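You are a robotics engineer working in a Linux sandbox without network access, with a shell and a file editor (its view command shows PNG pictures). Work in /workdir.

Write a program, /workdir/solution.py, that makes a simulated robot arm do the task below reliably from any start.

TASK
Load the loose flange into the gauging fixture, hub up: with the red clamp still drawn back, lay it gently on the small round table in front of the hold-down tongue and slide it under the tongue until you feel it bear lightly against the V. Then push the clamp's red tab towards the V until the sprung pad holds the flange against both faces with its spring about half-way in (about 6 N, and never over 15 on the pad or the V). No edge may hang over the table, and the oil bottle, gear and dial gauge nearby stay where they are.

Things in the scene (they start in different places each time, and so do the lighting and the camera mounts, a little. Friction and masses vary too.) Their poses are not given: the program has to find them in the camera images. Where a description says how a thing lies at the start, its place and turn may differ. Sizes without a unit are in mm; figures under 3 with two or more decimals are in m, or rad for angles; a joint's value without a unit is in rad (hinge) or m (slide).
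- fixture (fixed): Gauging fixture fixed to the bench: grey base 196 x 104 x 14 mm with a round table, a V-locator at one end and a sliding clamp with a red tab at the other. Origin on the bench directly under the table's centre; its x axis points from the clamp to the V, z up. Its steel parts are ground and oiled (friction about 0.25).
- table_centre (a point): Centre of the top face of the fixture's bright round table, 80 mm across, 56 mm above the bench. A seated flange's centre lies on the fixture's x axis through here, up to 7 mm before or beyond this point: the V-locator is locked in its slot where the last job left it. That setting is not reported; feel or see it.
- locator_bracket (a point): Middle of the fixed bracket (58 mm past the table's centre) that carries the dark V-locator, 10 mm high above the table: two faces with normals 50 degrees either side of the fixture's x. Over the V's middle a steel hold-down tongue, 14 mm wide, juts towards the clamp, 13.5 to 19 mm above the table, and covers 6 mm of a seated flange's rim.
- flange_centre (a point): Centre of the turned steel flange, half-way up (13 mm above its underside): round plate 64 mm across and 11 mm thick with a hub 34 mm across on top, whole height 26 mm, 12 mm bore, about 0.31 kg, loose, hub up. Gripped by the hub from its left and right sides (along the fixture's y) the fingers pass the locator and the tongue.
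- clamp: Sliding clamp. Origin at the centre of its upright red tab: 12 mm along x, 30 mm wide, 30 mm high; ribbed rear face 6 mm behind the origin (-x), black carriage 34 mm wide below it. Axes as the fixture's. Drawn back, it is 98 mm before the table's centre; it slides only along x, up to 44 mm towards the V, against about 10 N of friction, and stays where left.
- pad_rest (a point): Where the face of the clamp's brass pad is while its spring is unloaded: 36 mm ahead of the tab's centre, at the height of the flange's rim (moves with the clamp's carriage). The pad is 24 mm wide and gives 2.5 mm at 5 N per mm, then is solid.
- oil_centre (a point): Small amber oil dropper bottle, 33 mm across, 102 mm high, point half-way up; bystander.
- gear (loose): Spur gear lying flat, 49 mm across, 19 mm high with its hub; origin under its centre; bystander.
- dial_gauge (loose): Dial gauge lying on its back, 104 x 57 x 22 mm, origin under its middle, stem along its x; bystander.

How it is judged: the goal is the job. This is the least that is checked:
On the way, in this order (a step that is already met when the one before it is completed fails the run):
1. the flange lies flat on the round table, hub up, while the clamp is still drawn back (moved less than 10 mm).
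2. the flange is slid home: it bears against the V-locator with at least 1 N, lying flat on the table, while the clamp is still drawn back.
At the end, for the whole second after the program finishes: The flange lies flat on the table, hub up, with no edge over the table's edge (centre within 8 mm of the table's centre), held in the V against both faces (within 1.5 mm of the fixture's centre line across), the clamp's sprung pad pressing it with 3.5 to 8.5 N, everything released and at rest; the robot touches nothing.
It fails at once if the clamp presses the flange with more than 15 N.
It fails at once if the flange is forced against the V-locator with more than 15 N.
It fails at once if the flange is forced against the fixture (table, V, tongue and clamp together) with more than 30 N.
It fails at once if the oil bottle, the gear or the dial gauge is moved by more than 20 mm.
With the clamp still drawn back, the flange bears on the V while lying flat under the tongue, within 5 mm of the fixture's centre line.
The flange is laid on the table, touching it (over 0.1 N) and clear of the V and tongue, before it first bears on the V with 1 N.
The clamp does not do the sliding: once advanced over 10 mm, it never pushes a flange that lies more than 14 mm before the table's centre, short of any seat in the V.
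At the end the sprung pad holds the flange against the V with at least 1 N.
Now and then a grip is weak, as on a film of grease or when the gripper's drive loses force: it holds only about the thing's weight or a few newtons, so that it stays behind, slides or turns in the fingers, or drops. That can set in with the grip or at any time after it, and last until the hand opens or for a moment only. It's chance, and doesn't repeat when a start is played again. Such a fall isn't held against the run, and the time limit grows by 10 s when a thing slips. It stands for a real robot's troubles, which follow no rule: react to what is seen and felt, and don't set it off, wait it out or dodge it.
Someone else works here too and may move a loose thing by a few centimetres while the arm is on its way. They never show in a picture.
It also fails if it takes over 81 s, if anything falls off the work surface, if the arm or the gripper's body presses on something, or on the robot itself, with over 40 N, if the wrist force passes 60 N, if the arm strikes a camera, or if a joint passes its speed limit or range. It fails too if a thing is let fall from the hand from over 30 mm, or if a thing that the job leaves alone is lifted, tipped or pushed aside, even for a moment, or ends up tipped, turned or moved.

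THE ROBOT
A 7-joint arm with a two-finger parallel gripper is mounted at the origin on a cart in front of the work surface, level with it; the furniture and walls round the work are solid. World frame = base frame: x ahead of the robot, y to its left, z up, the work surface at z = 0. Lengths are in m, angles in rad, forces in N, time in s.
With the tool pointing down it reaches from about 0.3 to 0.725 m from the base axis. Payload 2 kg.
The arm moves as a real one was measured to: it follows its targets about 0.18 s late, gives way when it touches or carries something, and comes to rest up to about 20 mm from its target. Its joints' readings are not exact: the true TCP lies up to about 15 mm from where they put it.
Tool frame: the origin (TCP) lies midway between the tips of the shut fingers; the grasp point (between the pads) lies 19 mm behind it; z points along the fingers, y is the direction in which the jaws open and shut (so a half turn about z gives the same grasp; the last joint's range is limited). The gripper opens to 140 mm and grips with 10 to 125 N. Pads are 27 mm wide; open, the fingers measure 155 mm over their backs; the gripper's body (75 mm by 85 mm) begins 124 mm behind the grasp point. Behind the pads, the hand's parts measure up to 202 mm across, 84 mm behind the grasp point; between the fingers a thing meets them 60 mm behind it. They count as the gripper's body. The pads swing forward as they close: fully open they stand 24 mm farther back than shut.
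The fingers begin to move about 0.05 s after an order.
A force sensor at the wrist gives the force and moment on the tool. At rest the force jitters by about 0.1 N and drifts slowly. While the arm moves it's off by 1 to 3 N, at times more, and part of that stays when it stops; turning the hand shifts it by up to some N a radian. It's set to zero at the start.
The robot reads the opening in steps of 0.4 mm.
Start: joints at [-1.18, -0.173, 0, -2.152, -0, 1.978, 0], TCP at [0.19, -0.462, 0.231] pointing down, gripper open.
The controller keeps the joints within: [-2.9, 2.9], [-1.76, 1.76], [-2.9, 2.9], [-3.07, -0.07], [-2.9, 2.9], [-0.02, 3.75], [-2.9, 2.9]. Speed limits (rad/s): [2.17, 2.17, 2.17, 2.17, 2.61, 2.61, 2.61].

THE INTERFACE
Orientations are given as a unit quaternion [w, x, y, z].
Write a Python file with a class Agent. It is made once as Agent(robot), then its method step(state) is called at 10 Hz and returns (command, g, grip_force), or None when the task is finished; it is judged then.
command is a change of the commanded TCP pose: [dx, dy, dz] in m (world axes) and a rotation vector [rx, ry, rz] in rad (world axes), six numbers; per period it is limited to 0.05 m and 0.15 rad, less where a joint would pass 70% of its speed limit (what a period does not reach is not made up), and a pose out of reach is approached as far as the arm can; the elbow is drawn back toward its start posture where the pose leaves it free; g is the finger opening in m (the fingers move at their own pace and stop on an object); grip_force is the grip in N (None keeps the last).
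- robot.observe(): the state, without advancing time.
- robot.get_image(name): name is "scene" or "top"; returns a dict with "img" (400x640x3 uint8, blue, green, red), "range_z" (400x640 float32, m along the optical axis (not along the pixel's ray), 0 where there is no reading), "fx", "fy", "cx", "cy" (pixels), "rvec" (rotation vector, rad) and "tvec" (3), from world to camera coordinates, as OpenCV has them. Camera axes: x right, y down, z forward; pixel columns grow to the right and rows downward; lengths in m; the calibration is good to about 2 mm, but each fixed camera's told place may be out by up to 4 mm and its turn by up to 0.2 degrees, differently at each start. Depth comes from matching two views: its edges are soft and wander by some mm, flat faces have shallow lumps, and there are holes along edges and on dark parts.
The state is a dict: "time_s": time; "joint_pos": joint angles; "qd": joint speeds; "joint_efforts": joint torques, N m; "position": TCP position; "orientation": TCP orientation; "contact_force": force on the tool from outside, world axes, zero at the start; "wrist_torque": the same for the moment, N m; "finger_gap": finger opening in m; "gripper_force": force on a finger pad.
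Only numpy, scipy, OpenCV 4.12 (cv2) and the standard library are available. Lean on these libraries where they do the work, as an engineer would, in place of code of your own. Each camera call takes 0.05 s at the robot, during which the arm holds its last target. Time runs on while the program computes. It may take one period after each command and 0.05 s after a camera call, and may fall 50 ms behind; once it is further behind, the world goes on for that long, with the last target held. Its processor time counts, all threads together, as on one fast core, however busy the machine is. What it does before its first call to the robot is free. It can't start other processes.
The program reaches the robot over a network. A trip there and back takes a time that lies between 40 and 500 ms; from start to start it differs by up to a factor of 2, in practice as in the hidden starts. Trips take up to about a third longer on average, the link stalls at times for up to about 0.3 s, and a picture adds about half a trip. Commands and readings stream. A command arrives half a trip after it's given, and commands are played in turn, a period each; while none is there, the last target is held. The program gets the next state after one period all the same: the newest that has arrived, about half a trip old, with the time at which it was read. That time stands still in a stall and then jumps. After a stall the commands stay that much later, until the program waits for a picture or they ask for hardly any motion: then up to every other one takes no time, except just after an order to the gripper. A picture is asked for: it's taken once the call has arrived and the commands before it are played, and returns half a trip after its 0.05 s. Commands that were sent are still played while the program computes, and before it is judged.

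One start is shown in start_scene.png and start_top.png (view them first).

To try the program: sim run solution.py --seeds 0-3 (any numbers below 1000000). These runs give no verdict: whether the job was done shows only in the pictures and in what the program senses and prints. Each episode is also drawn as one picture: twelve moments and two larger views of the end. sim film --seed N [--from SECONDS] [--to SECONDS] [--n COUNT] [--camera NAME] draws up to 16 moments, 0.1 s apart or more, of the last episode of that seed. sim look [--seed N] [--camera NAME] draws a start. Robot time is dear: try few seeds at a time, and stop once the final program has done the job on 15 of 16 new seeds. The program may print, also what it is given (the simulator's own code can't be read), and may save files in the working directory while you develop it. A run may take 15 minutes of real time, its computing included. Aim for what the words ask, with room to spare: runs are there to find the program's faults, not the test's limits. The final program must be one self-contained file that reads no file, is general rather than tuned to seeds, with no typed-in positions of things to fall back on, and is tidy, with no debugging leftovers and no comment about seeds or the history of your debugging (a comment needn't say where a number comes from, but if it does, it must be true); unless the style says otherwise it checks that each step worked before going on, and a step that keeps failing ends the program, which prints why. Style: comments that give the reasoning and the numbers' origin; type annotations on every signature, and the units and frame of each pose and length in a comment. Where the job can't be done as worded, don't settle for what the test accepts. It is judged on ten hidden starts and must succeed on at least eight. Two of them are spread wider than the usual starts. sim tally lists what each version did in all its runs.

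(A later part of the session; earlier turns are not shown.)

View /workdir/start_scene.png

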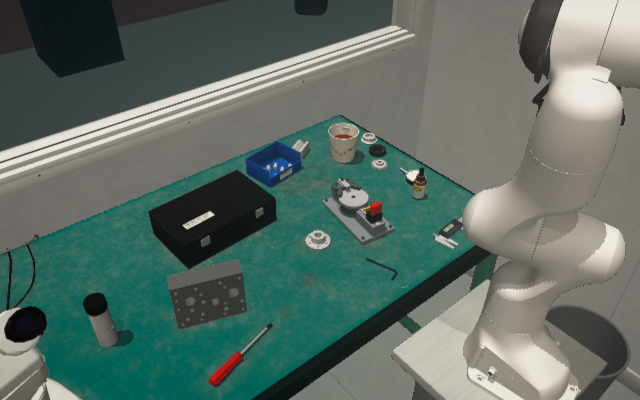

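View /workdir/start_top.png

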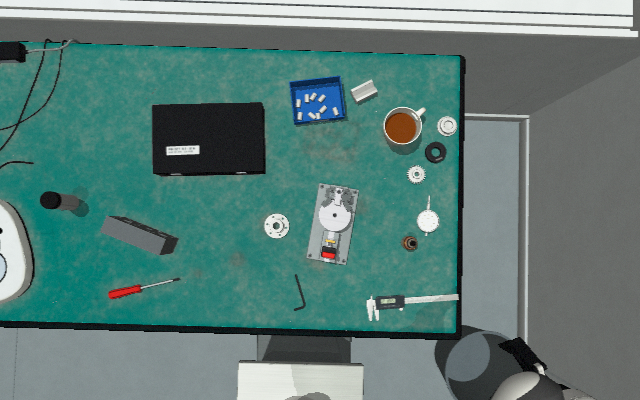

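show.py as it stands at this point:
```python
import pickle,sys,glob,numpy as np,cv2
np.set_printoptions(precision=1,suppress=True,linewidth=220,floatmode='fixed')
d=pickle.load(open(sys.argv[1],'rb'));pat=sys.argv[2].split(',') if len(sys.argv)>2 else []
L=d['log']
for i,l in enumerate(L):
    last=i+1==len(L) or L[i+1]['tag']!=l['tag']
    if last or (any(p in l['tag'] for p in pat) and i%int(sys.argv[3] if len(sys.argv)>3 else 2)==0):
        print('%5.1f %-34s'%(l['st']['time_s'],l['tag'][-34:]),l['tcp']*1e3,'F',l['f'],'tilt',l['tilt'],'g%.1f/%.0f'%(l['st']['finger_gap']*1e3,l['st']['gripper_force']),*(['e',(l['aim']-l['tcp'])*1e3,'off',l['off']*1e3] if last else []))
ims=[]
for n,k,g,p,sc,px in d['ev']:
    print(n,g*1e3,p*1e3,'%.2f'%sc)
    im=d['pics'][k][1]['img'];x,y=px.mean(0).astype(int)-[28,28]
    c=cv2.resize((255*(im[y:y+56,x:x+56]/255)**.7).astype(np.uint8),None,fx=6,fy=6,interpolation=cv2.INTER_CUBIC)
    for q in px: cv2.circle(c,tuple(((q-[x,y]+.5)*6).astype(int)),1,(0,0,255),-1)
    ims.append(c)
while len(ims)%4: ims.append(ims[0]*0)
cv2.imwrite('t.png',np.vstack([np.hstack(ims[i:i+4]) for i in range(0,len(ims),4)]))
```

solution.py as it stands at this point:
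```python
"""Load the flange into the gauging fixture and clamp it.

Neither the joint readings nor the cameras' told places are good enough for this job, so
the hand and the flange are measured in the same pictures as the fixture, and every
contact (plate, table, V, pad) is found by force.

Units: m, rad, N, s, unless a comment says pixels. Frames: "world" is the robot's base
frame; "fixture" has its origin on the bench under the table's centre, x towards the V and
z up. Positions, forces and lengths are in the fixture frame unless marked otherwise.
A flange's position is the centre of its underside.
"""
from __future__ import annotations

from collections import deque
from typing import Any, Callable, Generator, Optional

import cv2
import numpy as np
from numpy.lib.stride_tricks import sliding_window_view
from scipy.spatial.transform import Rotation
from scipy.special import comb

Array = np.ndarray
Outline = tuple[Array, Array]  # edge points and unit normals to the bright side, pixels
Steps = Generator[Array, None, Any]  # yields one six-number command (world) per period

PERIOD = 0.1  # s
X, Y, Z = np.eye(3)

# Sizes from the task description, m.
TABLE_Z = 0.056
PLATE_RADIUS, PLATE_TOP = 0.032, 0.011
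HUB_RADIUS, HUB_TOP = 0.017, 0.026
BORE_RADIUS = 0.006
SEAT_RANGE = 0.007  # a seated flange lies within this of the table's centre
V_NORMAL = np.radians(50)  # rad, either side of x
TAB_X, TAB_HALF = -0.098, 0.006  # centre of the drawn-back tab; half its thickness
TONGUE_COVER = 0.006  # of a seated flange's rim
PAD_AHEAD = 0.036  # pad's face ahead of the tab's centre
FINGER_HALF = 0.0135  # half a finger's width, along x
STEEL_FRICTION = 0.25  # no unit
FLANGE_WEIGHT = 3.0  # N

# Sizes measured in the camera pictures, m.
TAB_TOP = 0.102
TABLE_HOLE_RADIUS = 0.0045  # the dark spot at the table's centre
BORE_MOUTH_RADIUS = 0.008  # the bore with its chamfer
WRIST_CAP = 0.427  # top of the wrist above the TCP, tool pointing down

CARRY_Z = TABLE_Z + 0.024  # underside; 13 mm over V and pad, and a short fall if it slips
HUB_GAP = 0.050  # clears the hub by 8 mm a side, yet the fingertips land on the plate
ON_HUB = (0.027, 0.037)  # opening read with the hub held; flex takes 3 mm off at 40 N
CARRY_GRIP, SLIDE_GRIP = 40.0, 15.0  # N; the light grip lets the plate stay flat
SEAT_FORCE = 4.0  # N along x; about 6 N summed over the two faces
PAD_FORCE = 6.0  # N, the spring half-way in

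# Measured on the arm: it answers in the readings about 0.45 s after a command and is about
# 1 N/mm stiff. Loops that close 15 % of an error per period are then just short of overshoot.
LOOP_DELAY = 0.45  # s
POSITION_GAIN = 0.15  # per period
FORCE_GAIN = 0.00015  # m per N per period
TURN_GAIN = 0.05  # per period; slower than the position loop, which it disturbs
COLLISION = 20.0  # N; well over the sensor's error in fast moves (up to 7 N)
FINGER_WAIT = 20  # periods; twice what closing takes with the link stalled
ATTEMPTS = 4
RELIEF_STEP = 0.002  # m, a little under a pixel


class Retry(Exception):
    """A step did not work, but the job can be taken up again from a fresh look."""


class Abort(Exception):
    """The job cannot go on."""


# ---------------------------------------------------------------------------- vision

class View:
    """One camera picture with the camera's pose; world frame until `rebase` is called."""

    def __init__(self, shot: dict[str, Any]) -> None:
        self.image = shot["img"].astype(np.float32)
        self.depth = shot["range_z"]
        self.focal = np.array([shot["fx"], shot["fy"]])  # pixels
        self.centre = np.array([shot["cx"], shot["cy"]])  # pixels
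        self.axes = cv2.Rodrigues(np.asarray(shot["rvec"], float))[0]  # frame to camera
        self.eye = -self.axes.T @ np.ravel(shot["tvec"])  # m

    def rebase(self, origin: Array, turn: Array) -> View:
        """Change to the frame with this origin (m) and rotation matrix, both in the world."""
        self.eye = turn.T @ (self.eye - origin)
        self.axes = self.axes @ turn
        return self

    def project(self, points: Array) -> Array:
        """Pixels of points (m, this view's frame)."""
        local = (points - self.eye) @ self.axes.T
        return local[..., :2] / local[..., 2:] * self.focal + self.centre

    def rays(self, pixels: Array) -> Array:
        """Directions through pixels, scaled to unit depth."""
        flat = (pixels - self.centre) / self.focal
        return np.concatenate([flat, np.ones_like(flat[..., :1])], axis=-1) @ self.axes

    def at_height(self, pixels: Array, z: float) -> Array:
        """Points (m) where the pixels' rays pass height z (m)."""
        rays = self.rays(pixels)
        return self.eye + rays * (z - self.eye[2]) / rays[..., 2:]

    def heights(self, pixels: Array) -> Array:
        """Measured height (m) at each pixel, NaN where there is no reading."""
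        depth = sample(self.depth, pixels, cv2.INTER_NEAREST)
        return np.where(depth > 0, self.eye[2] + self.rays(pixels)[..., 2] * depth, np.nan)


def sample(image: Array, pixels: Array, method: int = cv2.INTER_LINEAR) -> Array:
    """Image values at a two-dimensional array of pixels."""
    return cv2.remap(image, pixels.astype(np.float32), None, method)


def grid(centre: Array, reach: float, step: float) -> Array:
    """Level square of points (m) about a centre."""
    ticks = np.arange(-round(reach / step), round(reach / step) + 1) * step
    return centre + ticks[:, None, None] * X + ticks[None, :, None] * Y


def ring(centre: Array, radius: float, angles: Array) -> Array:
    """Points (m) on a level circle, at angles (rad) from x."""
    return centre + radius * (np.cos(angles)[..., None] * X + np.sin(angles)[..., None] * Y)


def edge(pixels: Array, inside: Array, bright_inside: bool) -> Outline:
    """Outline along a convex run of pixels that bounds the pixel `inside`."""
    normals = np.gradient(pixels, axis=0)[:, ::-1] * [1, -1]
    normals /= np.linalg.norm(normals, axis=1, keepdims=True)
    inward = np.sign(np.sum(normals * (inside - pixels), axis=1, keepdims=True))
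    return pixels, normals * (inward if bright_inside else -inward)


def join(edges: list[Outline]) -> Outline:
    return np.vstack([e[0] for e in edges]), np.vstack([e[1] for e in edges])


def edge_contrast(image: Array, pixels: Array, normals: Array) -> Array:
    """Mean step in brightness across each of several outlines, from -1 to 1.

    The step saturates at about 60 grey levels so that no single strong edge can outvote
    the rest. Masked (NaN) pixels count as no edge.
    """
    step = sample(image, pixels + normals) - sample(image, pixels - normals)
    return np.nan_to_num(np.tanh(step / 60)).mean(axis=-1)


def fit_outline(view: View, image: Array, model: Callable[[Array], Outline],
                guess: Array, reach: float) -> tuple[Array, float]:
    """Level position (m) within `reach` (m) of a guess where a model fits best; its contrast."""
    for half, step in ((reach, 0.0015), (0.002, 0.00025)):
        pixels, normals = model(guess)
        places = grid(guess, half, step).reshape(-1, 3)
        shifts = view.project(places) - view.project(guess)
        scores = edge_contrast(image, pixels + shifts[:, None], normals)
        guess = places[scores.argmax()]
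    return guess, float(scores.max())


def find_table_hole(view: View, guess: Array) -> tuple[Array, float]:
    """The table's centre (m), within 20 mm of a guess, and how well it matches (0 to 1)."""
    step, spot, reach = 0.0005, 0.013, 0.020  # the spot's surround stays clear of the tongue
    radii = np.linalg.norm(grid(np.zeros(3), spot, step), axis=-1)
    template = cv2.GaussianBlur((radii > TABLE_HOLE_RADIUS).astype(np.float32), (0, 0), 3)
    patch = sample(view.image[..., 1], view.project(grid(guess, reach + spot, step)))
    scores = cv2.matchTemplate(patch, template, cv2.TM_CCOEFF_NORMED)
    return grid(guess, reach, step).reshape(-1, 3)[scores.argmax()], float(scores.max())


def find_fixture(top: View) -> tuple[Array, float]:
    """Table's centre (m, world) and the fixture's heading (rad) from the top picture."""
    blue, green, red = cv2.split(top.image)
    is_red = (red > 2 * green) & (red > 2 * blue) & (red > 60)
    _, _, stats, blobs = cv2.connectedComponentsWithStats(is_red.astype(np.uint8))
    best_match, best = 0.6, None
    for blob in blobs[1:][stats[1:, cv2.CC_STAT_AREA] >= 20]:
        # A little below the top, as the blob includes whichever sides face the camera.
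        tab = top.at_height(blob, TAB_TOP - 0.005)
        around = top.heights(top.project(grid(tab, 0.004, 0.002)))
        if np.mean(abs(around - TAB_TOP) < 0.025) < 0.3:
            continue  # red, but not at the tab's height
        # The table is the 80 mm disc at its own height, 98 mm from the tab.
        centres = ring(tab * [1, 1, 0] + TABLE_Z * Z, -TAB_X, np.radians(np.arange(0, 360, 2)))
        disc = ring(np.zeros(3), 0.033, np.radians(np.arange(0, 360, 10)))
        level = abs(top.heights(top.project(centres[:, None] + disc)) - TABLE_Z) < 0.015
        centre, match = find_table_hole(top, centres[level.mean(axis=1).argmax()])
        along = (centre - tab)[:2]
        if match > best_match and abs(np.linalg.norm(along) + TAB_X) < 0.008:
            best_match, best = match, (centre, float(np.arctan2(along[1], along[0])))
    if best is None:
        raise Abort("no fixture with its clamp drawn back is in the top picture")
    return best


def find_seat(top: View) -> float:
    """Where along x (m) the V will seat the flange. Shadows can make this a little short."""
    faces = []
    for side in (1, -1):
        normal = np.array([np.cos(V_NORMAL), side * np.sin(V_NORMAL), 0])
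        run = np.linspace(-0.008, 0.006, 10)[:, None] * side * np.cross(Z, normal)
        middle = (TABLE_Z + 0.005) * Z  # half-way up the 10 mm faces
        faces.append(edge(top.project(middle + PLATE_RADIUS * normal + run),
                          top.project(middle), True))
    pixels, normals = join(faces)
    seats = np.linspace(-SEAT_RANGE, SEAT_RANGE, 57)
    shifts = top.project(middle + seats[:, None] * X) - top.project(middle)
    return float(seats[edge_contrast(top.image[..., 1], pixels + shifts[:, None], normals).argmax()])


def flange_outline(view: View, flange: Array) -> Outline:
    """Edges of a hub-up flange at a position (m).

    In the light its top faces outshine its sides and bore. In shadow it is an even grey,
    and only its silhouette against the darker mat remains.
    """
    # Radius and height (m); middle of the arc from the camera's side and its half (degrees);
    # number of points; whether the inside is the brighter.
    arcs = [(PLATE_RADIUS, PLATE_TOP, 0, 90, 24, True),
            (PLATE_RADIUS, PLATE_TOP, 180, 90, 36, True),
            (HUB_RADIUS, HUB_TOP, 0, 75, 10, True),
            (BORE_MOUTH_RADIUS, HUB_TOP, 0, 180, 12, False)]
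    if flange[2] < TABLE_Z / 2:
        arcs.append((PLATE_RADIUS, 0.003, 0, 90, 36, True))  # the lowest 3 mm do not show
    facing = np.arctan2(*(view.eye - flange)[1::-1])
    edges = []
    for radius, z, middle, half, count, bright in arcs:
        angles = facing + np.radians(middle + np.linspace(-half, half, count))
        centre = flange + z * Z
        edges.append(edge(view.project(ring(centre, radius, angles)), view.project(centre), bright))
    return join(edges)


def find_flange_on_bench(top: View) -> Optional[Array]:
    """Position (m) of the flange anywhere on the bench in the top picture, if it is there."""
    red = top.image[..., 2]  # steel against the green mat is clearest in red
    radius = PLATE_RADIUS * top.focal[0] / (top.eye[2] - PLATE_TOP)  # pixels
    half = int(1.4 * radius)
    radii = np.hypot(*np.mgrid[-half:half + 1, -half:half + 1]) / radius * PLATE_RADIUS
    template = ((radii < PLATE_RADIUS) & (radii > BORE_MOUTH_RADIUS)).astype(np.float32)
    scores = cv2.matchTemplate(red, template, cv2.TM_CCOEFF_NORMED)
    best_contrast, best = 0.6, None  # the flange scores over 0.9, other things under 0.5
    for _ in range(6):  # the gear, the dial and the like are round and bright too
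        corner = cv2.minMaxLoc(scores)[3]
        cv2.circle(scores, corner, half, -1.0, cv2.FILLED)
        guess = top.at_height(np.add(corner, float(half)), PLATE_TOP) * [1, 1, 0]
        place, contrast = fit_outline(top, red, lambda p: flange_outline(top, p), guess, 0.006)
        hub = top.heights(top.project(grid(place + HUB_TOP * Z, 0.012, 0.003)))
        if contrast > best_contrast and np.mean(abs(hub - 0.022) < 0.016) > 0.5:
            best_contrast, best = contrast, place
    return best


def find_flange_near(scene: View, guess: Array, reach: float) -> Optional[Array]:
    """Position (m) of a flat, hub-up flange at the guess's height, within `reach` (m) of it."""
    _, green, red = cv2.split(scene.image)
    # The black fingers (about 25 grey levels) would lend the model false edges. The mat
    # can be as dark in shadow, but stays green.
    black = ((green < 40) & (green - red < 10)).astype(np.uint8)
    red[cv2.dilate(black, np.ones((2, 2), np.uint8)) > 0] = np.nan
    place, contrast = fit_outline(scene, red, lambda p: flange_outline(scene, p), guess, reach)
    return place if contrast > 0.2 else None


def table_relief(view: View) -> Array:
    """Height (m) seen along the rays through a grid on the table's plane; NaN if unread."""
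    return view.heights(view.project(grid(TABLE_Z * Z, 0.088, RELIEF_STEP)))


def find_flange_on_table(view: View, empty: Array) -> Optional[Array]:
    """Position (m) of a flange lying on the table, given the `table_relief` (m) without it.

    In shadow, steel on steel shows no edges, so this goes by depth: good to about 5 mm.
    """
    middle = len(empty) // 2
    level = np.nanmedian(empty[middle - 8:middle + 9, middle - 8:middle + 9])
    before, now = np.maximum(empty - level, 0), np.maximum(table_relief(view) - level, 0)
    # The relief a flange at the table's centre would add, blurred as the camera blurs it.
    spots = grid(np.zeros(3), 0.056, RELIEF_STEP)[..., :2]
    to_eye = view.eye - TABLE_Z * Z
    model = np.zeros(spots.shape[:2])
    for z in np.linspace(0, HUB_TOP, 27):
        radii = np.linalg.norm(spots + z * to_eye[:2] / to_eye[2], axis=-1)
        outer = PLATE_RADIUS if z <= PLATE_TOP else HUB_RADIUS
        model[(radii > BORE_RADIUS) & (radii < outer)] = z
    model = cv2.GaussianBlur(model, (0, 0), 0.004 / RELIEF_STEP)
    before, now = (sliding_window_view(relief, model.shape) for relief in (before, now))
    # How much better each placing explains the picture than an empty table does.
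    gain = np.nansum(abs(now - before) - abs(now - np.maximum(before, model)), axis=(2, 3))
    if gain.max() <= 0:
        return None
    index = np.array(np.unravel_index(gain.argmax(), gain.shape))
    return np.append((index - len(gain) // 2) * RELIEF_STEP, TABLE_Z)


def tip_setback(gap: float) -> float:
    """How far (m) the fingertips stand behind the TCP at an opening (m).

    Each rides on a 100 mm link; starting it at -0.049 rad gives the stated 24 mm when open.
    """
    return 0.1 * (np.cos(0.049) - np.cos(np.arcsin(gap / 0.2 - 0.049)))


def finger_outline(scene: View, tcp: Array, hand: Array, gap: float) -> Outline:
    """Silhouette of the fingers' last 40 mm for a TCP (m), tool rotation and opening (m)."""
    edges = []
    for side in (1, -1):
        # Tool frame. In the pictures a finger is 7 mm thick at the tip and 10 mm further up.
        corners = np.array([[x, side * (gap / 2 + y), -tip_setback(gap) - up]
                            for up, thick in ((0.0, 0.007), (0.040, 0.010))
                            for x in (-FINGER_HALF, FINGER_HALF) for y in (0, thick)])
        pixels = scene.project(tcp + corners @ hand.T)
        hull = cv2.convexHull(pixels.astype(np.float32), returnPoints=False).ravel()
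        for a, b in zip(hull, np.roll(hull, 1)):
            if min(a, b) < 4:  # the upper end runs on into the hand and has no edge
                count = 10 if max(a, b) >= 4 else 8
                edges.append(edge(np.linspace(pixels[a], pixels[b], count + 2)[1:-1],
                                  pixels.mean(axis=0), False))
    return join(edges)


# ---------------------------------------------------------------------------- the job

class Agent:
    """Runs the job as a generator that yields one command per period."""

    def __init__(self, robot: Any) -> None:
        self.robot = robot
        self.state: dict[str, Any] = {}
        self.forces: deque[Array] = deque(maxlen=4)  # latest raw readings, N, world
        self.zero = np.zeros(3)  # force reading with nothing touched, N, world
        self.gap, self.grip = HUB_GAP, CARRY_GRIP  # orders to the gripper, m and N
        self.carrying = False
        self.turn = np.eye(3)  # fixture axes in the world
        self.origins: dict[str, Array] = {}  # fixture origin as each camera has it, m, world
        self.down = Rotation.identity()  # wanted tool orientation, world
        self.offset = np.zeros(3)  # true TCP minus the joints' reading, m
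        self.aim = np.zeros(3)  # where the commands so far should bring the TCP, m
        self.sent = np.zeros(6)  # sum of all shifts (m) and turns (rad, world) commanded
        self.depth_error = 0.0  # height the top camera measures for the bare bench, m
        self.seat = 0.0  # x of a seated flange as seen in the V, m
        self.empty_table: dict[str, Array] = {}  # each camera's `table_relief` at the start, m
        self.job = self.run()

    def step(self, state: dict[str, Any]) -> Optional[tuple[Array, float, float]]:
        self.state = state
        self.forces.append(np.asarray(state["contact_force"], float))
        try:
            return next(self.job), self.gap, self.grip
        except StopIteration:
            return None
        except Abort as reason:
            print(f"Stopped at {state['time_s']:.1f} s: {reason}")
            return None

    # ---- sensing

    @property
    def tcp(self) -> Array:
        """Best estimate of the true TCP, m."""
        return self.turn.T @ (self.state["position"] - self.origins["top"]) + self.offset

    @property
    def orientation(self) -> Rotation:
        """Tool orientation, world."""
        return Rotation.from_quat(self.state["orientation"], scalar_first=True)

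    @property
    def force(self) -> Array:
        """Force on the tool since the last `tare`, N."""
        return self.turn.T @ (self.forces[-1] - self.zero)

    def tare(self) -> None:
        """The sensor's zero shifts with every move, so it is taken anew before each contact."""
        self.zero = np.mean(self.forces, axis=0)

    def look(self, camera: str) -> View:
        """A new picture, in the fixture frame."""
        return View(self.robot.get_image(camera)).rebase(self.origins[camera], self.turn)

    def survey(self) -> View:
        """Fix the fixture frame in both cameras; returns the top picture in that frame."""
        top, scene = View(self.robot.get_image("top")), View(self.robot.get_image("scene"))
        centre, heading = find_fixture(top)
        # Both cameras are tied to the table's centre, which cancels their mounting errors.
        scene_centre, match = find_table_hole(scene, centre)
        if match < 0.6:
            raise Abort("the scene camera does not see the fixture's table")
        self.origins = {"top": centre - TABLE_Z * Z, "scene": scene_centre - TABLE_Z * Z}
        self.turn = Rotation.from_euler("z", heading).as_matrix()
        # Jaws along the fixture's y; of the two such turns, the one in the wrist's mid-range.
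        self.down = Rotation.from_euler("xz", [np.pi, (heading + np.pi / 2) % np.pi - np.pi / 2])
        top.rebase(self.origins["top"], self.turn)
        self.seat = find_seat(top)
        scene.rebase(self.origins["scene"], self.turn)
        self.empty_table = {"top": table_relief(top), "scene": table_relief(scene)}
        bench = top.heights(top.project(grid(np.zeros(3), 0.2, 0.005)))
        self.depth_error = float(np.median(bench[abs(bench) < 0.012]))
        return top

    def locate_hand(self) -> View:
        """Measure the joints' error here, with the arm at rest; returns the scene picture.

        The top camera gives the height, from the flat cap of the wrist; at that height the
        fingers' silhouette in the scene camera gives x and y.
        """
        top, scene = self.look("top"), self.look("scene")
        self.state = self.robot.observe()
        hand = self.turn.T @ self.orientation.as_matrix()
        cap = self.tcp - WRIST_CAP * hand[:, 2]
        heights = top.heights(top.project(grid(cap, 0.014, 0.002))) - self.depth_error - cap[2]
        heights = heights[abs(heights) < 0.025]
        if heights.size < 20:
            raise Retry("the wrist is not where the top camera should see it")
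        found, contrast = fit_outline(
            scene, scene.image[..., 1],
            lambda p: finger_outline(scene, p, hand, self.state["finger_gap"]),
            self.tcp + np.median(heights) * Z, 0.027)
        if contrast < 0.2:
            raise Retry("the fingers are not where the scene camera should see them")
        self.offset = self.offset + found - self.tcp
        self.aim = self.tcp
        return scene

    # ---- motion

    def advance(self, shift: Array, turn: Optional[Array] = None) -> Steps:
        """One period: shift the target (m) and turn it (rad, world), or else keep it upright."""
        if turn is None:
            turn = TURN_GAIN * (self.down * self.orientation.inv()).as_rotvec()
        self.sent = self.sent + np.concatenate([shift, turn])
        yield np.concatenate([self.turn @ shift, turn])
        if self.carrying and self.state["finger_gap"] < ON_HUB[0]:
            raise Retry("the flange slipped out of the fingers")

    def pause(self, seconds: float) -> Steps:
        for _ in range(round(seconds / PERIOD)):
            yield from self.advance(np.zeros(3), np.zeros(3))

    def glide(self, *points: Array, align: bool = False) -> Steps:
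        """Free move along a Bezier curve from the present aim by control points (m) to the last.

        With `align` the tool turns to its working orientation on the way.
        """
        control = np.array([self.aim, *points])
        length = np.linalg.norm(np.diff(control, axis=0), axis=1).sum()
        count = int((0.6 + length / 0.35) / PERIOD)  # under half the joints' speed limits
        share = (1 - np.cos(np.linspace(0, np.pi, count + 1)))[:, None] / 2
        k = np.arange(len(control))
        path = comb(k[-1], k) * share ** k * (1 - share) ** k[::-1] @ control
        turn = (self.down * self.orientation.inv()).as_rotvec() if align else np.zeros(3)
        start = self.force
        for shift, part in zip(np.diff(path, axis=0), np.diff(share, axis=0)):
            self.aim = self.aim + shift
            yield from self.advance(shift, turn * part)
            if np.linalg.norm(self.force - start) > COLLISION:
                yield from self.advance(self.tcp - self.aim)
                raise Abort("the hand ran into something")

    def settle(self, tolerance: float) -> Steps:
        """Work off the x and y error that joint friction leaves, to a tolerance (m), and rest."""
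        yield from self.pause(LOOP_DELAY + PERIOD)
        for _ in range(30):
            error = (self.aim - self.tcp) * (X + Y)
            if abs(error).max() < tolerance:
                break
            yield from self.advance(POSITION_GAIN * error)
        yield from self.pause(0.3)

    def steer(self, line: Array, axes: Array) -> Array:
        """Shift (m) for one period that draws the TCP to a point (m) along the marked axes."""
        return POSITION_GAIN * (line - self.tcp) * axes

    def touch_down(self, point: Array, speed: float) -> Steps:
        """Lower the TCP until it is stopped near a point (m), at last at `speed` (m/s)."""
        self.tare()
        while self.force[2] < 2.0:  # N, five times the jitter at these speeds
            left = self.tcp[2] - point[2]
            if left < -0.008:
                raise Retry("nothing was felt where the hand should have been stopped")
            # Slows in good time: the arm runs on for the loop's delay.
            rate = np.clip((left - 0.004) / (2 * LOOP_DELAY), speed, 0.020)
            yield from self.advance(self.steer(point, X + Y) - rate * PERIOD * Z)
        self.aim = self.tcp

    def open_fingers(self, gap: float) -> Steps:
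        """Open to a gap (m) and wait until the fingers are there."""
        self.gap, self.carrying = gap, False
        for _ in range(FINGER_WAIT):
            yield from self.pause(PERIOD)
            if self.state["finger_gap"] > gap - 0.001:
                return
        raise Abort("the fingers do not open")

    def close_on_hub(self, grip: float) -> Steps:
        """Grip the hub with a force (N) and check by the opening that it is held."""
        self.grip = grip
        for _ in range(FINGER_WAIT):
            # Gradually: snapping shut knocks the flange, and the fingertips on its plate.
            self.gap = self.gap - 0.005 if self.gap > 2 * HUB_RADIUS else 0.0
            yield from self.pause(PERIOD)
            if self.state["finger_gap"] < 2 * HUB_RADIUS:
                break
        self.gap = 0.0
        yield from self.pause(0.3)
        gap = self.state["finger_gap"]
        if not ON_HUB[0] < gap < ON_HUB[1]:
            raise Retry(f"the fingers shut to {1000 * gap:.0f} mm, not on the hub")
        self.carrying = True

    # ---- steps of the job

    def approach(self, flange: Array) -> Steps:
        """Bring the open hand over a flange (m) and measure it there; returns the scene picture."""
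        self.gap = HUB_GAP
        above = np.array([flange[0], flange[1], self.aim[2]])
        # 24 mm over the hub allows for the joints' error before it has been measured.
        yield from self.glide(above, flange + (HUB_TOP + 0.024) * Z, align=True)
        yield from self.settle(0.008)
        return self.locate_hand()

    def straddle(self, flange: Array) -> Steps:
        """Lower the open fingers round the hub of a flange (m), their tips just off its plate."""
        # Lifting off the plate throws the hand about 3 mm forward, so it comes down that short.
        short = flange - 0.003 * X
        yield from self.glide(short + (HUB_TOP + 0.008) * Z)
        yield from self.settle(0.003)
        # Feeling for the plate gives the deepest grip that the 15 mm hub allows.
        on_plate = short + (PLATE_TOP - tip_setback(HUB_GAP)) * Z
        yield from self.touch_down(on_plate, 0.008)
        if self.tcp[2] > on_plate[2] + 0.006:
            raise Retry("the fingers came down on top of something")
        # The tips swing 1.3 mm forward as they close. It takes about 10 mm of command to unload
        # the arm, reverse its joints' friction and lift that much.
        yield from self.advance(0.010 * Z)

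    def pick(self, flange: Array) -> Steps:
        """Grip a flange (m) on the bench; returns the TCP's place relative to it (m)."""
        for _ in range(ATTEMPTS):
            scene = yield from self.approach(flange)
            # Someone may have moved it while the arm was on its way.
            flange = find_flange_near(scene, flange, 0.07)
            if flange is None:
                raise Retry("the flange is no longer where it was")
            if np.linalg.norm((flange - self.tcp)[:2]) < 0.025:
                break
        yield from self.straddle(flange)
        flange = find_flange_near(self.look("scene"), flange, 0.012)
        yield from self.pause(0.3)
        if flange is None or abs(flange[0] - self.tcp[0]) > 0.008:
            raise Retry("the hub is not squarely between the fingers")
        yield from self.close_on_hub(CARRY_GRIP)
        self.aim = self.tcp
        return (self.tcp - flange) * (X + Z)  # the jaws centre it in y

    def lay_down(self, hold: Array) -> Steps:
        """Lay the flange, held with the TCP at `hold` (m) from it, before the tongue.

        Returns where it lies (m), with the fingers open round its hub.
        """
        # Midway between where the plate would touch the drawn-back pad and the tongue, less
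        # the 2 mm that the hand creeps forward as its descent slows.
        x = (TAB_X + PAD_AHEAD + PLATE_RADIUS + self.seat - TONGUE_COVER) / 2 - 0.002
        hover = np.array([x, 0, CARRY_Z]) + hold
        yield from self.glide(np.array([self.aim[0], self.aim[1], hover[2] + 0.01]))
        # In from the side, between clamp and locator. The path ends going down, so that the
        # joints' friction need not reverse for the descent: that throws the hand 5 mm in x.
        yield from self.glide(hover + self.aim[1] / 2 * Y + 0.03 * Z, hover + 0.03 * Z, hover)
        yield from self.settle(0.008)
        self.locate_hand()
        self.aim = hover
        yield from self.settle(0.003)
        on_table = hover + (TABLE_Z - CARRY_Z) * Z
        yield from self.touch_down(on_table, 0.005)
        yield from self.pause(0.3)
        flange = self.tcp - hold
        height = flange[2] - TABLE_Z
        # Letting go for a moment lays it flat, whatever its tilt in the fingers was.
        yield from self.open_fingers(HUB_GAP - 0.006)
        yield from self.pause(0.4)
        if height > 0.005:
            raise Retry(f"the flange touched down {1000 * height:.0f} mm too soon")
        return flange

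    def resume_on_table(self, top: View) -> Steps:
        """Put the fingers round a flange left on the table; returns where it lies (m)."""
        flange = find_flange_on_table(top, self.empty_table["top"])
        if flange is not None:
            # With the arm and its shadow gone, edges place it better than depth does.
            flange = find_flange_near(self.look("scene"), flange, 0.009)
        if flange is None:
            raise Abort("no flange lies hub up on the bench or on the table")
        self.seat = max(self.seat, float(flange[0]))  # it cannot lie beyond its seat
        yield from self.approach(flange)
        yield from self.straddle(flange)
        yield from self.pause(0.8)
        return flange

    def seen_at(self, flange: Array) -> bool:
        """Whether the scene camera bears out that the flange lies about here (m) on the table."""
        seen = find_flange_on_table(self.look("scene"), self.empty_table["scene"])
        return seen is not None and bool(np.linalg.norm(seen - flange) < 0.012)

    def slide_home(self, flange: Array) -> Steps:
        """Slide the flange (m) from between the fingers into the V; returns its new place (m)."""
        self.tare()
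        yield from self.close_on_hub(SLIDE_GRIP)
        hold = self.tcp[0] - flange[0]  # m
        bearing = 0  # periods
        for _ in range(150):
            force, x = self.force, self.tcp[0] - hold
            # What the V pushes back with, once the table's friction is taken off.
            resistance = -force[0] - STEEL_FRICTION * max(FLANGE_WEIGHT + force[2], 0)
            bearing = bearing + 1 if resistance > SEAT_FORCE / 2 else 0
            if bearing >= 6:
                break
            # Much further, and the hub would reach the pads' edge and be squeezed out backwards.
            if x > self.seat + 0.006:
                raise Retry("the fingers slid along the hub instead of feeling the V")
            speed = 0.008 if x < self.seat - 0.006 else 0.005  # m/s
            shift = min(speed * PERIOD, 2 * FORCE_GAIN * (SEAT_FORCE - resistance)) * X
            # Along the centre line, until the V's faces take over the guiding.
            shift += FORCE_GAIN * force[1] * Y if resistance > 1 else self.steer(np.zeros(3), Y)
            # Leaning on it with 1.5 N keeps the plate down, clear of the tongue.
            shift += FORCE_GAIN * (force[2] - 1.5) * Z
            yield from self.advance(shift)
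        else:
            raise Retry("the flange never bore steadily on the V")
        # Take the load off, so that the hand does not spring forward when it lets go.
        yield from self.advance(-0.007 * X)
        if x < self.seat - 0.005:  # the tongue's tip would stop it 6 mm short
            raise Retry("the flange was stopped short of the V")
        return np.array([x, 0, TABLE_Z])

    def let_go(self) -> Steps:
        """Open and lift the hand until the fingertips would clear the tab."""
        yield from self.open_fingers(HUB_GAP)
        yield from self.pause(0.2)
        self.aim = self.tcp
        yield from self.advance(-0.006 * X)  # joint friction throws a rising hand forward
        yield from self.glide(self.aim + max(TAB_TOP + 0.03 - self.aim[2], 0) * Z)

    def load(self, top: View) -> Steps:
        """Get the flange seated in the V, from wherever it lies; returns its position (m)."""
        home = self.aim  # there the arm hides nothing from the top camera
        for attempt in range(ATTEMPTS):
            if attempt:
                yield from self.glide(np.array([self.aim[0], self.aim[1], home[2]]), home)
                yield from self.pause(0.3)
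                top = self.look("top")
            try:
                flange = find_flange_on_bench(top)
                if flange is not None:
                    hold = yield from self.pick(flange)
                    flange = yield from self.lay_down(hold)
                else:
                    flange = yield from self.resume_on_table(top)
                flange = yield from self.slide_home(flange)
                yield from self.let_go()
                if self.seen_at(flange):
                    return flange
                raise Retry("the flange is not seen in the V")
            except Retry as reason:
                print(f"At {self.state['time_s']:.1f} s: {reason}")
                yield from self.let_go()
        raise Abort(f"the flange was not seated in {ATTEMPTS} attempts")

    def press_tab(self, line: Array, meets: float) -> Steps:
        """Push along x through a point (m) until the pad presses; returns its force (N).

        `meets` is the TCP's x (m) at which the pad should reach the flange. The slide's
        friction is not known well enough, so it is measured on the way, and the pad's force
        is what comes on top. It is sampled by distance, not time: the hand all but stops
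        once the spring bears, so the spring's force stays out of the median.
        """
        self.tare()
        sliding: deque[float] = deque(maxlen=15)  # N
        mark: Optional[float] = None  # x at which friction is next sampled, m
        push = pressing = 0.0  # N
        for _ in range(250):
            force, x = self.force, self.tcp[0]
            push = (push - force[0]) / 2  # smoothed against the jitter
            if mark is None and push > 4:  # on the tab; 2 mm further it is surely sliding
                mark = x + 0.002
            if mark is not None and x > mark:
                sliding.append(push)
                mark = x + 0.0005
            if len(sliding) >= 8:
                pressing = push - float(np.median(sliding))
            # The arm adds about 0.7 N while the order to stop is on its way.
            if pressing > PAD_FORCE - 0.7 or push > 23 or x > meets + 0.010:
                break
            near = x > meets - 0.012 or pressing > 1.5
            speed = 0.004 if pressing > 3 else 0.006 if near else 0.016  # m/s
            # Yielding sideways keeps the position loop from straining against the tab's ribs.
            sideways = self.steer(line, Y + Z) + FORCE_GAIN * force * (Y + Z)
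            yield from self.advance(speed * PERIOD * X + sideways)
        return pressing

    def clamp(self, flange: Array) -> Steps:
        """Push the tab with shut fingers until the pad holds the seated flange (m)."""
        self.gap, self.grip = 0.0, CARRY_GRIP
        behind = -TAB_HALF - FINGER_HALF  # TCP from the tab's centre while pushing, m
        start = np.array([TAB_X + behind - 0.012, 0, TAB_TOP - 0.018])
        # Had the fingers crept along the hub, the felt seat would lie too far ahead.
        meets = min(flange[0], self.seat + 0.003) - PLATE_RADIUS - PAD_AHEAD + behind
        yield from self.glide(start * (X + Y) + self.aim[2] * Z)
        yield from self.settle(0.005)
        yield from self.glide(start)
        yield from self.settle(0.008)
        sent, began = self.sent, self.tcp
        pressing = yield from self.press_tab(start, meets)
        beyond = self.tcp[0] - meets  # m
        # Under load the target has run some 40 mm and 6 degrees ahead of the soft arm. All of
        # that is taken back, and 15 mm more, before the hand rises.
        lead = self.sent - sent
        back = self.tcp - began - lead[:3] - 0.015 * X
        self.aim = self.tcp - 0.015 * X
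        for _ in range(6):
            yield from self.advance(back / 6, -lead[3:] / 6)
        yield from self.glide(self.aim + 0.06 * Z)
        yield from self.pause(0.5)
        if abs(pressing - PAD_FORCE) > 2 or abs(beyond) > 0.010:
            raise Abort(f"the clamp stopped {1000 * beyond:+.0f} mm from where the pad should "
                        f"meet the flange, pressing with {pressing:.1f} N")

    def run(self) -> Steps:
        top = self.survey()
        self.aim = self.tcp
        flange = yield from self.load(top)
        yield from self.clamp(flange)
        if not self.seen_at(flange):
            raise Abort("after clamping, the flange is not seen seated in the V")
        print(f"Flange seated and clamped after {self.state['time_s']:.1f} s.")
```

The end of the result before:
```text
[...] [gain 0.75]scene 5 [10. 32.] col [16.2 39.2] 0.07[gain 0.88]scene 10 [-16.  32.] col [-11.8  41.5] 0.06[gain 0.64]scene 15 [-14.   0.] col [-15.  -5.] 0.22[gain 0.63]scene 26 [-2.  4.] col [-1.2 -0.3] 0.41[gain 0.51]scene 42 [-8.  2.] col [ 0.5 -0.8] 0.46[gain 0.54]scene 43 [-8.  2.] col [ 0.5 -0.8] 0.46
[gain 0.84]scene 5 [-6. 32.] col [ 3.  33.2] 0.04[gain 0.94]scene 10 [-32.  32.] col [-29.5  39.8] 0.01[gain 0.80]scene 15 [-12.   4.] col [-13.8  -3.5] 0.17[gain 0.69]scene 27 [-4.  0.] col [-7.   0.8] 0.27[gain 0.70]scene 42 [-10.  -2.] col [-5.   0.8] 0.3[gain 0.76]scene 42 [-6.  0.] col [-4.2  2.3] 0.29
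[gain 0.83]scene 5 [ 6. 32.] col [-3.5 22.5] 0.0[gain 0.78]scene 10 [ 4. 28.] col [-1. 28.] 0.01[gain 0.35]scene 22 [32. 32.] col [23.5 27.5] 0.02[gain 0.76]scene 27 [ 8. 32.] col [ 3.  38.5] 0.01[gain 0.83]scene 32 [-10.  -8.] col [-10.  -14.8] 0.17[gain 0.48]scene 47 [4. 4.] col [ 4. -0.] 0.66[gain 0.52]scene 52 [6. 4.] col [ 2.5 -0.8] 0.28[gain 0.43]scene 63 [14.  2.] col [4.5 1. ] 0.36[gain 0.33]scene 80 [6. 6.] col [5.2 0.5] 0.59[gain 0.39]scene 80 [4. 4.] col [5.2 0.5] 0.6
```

```bash
cd /workdir; python3 show.py data/r_21_* press_tab 2 | tail -52 | cut -c1-110
```

View /workdir/t.png

```text
 58.0 clamp/press_tab                    [-105.9   -2.8   82.6] F [-9.8 -1.1  0.2] tilt [-0.2  1.3  0.3] g-0.0
 58.2 clamp/press_tab                    [-104.4   -2.8   82.7] F [-9.9 -1.1 -0.5] tilt [-0.2  1.3  0.4] g-0.0
 58.4 clamp/press_tab                    [-102.0   -2.8   82.7] F [-10.1  -0.9  -0.5] tilt [-0.2  1.2  0.4] g-
 58.6 clamp/press_tab                    [-99.2  -2.8  82.6] F [-9.7 -1.0 -0.9] tilt [-0.3  1.2  0.5] g-0.0/5
 58.8 clamp/press_tab                    [-96.4  -2.8  82.7] F [-10.1  -1.3  -0.7] tilt [-0.3  1.1  0.5] g-0.0
 59.0 clamp/press_tab                    [-93.6  -2.8  82.7] F [-10.3  -1.6  -1.2] tilt [-0.3  1.0  0.6] g-0.0
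 59.2 clamp/press_tab                    [-92.2  -2.8  82.7] F [-9.9 -1.7 -1.5] tilt [-0.2  1.0  0.6] g-0.0/5
 59.4 clamp/press_tab                    [-91.6  -2.8  82.7] F [-10.1  -1.8  -1.4] tilt [-0.2  0.9  0.6] g-0.0
 59.6 clamp/press_tab                    [-90.9  -2.8  82.7] F [-9.9 -1.9 -1.5] tilt [-0.2  0.9  0.5] g-0.0/5
 59.8 clamp/press_tab                    [-90.0  -2.7  82.7] F [-9.9 -1.9 -1.5] tilt [-0.2  0.9  0.5] g-0.0/5
 60.0 clamp/press_tab                    [-89.2  -2.7  82.7] F [-10.1  -2.0  -1.3] tilt [-0.2  0.9  0.5] g-0.0
 60.2 clamp/press_tab                    [-88.3  -2.7  82.7] F [-10.3  -2.4  -1.4] tilt [-0.2  0.8  0.5] g-0.0
 60.4 clamp/press_tab                    [-87.4  -2.7  82.7] F [-10.2  -2.7  -1.2] tilt [-0.2  0.8  0.5] g-0.0
 60.6 clamp/press_tab                    [-87.2  -2.7  82.7] F [-11.1  -2.5  -0.8] tilt [-0.1  0.8  0.5] g-0.0
 60.8 clamp/press_tab                    [-87.0  -2.6  82.7] F [-11.7  -2.7  -0.4] tilt [-0.1  0.8  0.5] g-0.0
 61.0 clamp/press_tab                    [-86.8  -2.6  82.7] F [-12.2  -2.8  -0.0] tilt [-0.1  0.8  0.5] g-0.0
 61.2 clamp/press_tab                    [-86.7  -2.7  82.7] F [-12.7  -2.9   0.1] tilt [-0.1  0.8  0.5] g-0.0
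 61.4 clamp/press_tab                    [-86.5  -2.6  82.7] F [-13.2  -2.9   0.2] tilt [-0.1  0.8  0.4] g-0.0
 61.6 clamp/press_tab                    [-86.2  -2.6  82.7] F [-13.5  -2.8   0.0] tilt [-0.1  0.8  0.4] g-0.0
 61.8 clamp/press_tab                    [-85.6  -2.6  82.8] F [-13.1  -2.9  -0.1] tilt [-0.1  0.7  0.3] g-0.0
 62.0 clamp/press_tab                    [-84.8  -2.6  82.8] F [-13.1  -2.6  -0.3] tilt [-0.1  0.7  0.3] g-0.0
 62.2 clamp/press_tab                    [-84.2  -2.6  82.7] F [-12.9  -2.6  -0.7] tilt [-0.0  0.7  0.3] g-0.0
 62.4 clamp/press_tab                    [-83.7  -2.6  82.8] F [-13.0  -2.3  -1.1] tilt [-0.0  0.7  0.2] g-0.0
 62.6 clamp/press_tab                    [-83.1  -2.5  82.8] F [-13.0  -2.8  -1.2] tilt [-0.0  0.6  0.2] g-0.0
 62.8 clamp/press_tab                    [-82.8  -2.6  82.8] F [-14.1  -2.3  -0.5] tilt [-0.0  0.6  0.2] g-0.0
 63.0 clamp/press_tab                    [-82.6  -2.5  82.8] F [-14.7  -2.4  -0.3] tilt [-0.0  0.6  0.2] g-0.0
 63.2 clamp/press_tab                    [-82.6  -2.6  82.8] F [-15.0  -2.3  -0.1] tilt [-0.0  0.7  0.1] g-0.0
 63.4 clamp/press_tab                    [-82.5  -2.6  82.8] F [-15.1  -2.3  -0.1] tilt [0.0 0.7 0.1] g-0.0/8
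 63.6 clamp/press_tab                    [-82.4  -2.6  82.8] F [-15.5  -2.5   0.1] tilt [0.0 0.7 0.1] g-0.0/8
 63.8 clamp/press_tab                    [-82.3  -2.5  82.8] F [-15.9  -2.6  -0.0] tilt [0.0 0.8 0.1] g-0.0/8
 64.0 clamp/press_tab                    [-82.2  -2.6  82.9] F [-16.0  -2.7  -0.1] tilt [0.0 0.8 0.1] g-0.0/8
 64.2 clamp/press_tab                    [-82.2  -2.6  82.9] F [-16.2  -2.8  -0.3] tilt [0.0 0.8 0.1] g-0.0/8
 64.4 clamp/press_tab                    [-82.1  -2.5  82.9] F [-16.6  -2.7  -0.4] tilt [0.0 0.8 0.1] g-0.0/8
 64.6 clamp/press_tab                    [-82.0  -2.5  82.9] F [-16.6  -2.7  -0.3] tilt [0.0 0.8 0.1] g-0.0/8
 64.8 clamp/press_tab                    [-82.0  -2.5  82.9] F [-17.0  -2.8  -0.2] tilt [0.0 0.8 0.1] g-0.0/8
 65.0 clamp/press_tab                    [-81.9  -2.5  82.9] F [-17.2  -2.8  -0.1] tilt [0.0 0.8 0.1] g-0.0/9
 65.2 clamp/press_tab                    [-81.8  -2.6  82.9] F [-17.4  -2.8  -0.2] tilt [0.0 0.8 0.1] g-0.0/9
 65.4 clamp/press_tab                    [-81.7  -2.6  82.9] F [-17.5  -2.7  -0.2] tilt [0.0 0.8 0.0] g-0.0/9
 65.6 clamp/press_tab                    [-81.7  -2.6  82.9] F [-17.7  -2.6  -0.1] tilt [0.0 0.9 0.1] g-0.0/9
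 65.8 clamp/press_tab                    [-81.5  -2.6  83.0] F [-18.0  -2.7  -0.2] tilt [0.0 0.8 0.1] g-0.0/9
 66.0 clamp/press_tab                    [-81.5  -2.6  83.0] F [-18.3  -2.6  -0.4] tilt [0.0 0.9 0.1] g-0.0/9
 66.0 clamp/press_tab                    [-81.5  -2.6  83.0] F [-18.3  -2.7  -0.4] tilt [0.0 0.9 0.0] g-0.0/9 
 66.7 clamp                              [-81.7  -2.5  82.8] F [-14.4  -2.9   0.6] tilt [0.1 0.9 0.0] g-0.0/7 
 67.4 clamp/glide                        [-87.7  -2.7  86.9] F [ 1.0  0.0 -0.4] tilt [-0.0  0.3 -0.1] g-0.0/0 
 67.9 clamp/pause                        [-87.2  -2.7 138.2] F [0.1 0.2 0.9] tilt [-0.2 -0.9 -0.1] g-0.0/0 e [
 68.0                                    [-87.5  -2.7 140.1] F [0.0 0.1 0.3] tilt [-0.3 -0.9 -0.1] g-0.0/0 e [
locate_hand [-143.4  216.9   49.9] [-145.4  222.2   49.9] 0.93
find_flange_near [-135.7  217.0    0.0] [-157.7  208.8    0.0] 0.77
find_flange_near [-157.7  208.8    0.0] [-156.7  210.0    0.0] 0.51
locate_hand [-22.8  -1.6  86.9] [-14.3  -6.9  86.9] 0.69
find_flange_near [-2.0  6.0 56.0] [-4.5  6.8 56.0] 0.64
locate_hand [  0.5   6.7 106.7] [ -5.5  15.2 106.7] 0.90
```

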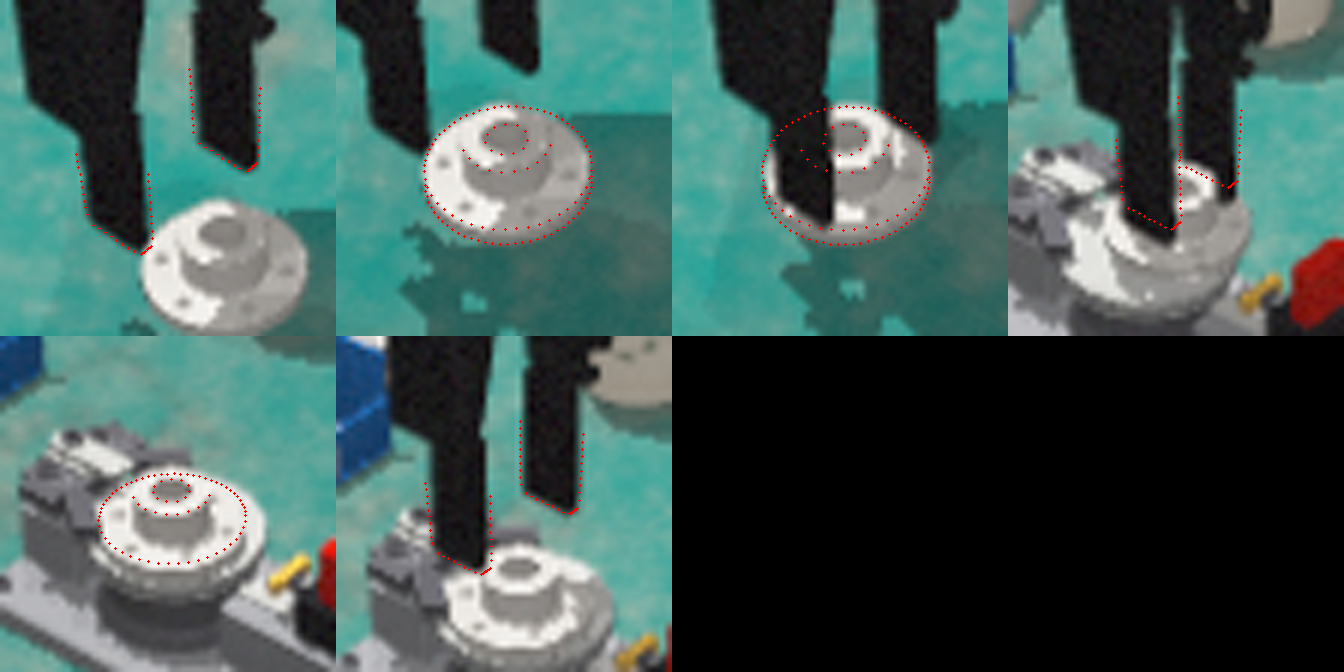

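```bash
cd /workdir; python3 - <<'E'
s=open('solution.py').read()
def rep(a,b):
    global s
    assert a in s,a
    s=s.replace(a,b)
a=s.index('def finger_outline');b=s.index('# ---------------------------------------------------------------------------- the job')
s=s[:a]+'''def finger_outline(scene: View, tcp: Array, hand: Array, gap: float, holding: bool) -> Outline:
    """Silhouette of the fingers' last 40 mm for a TCP (m), tool rotation and opening (m)."""
    fingers = []
    for side in (1, -1):
        # Tool frame. In the pictures a finger is 7 mm thick at the tip and 10 mm further up.
        corners = np.array([[x, side * (gap / 2 + y), -tip_setback(gap) - up]
                            for up, thick in ((0.0, 0.007), (0.040, 0.010))
                            for x in (-FINGER_HALF, FINGER_HALF) for y in (0, thick)])
        corners = scene.project(tcp + corners @ hand.T)
        hull = cv2.convexHull(corners.astype(np.float32), returnPoints=False).ravel()
        # Corners 4 to 7 are the upper end, which runs on into the hand and has no edge.
        pixels, normals = join([
            edge(np.linspace(corners[a], corners[b], 11)[1:-1], corners.mean(axis=0), False)
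            for a, b in zip(hull, np.roll(hull, 1)) if min(a, b) < 4])
        if holding and side * hand[:, 1] @ (scene.eye - tcp) < 0:
            # The hub hides the far finger's tip, and its own edge would be taken for it.
            hub = tcp + (HUB_TOP - PLATE_TOP) / 2 * Z
            size = (HUB_RADIUS + 0.008) * scene.focal[0] / np.linalg.norm(hub - scene.eye)
            shown = np.linalg.norm(pixels - scene.project(hub), axis=1) > size
            pixels, normals = pixels[shown], normals[shown]
        fingers.append((pixels, normals))
    return join(fingers)


'''+s[b:]
rep('''self.state["finger_gap"]),
            self.tcp + np.median''','''self.state["finger_gap"], self.carrying),
            self.tcp + np.median''')
rep('''        yield from self.close_on_hub(CARRY_GRIP)
        self.aim = self.tcp
        return (self.tcp - flange) * (X + Z)  # the jaws centre it in y
''','''        # Taken before closing: the fingertips draw the flange along if the hand then shifts.
        ahead = self.tcp[0] - flange[0]
        yield from self.close_on_hub(CARRY_GRIP)
        self.aim = self.tcp
        return np.array([ahead, 0, self.tcp[2]])  # the jaws centre it in y
''')
rep('''        flange = self.tcp - hold
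        height = flange[2] - TABLE_Z
''','''        height = self.tcp[2] - on_table[2]
''')
rep('''mm too soon")
        return flange
''','''mm too soon")
        return self.tcp - hold
''')
rep('''        self.tare()
        yield from self.close_on_hub(SLIDE_GRIP)
        hold = self.tcp[0] - flange[0]  # m
''','''        hold = self.tcp[0] - flange[0]  # m
        self.tare()
        yield from self.close_on_hub(SLIDE_GRIP)
''')
rep('''            if bearing >= 6:
''','''            # On one face alone it is pushed sideways: allow up to 2 s to slide onto both.
            if bearing >= 20 or (bearing >= 6 and abs(force[1]) < 0.5):
''')
rep("x > self.seat + 0.006:","x > self.seat + 0.009:")
rep("shift += FORCE_GAIN * force[1] * Y if resistance > 1 else self.steer(np.zeros(3), Y)","guided = resistance > 1\n            shift += 2 * FORCE_GAIN * force[1] * Y if guided else self.steer(np.zeros(3), Y)")
rep("if x < self.seat - 0.005:","if x < self.seat - 0.004:")
rep("np.linalg.norm(seen - flange) < 0.012","np.linalg.norm(seen - flange) < 0.014")
rep("sliding: deque[float] = deque(maxlen=15)  # N","sliding: list[float] = []  # N")
rep("mark = x + 0.0005","mark = x + 0.001")
rep("if len(sliding) >= 8:","if len(sliding) >= 6:")
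rep('''It is sampled by distance, not time: the hand all but stops
        once the spring bears, so the spring's force stays out of the median.''','''It is sampled by distance, not time: the pad touches the
        flange only in the last few of some 30 mm, so its force stays out of the median.''')
rep("min(flange[0], self.seat + 0.003)","min(flange[0], self.seat + 0.004)")
open('solution.py','w').write(s)
E
cat > off6.py <<'E'
import pickle,glob,cv2,numpy as np
from solution import *
np.set_printoptions(precision=1,suppress=True)
ims=[]
for f in sorted(glob.glob('data/r_*'),key=lambda f:int(f.split('_')[1])):
    d=pickle.load(open(f,'rb'))
    for n,i,g,p,sc,px in d['ev']:
        nm,pic,st=d['pics'][i]
        if n=='locate_hand' and st['finger_gap']<.04:
            v=View(pic).rebase(d['origins'][nm],d['turn']);hand=d['turn'].T@Rotation.from_quat(st['orientation'],scalar_first=True).as_matrix()
            m=lambda q:finger_outline(v,q,hand,st['finger_gap'],True)
            p2,c=fit_outline(v,v.image[...,1],m,g,.027);print(f[5:9],(p2-g)*1e3,(p2-p)*1e3,'%.2f %.2f'%(sc,c))
            px=m(p2)[0];x,y=px.mean(0).astype(int)-20;c=cv2.resize((255*(pic['img'][y:y+40,x:x+40]/255)**.7).astype(np.uint8),None,fx=6,fy=6,interpolation=cv2.INTER_CUBIC)
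            for q in px: cv2.circle(c,tuple(((q-[x,y]+.5)*6).astype(int)),1,(0,0,255),-1)
            ims.append(c)
while len(ims)%6: ims.append(ims[0]*0)
cv2.imwrite('t.png',np.vstack([np.hstack(ims[i:i+6]) for i in range(0,len(ims),6)]))
E
python3 off6.py
```

View /workdir/t.png

```text
r_8_ [-1.3  4.2  0. ] [-0.5  0.3  0. ] 0.78 0.82
r_9_ [-0.5  4.2  0. ] [-0.3  0.7  0. ] 0.71 0.76
r_10 [5.8 3.8 0. ] [0.3 0.3 0. ] 0.68 0.76
r_11 [3.2 5.  0. ] [0.3 0.  0. ] 0.67 0.79
r_12 [-2.2  5.2  0. ] [-0.7  0.7  0. ] 0.80 0.86
r_13 [0.8 5.5 0. ] [-1.   0.7  0. ] 0.84 0.88
r_14 [4.5 3.8 0. ] [0.  0.2 0. ] 0.65 0.74
r_15 [1.7 6.5 0. ] [0.2 0.2 0. ] 0.72 0.81
r_16 [-1.5  4.8  0. ] [0.3 0.3 0. ] 0.79 0.86
r_17 [0.5 3.3 0. ] [0.3 0.  0. ] 0.81 0.90
r_18 [0.8 1.  0. ] [0.3 0.2 0. ] 0.76 0.85
r_19 [1.7 2.3 0. ] [ 0.5 -0.2  0. ] 0.82 0.90
r_20 [0.5 4.2 0. ] [ 1.  -0.5  0. ] 0.71 0.77
r_21 [1.  3.8 0. ] [-7.5  9.   0. ] 0.69 0.88
r_22 [-0.3  4.2  0. ] [0.8 0.  0. ] 0.80 0.83
r_23 [-2.5  5.8  0. ] [-0.3  0.2  0. ] 0.76 0.81
r_24 [1.8 1.2 0. ] [0.3 0.2 0. ] 0.70 0.78
```

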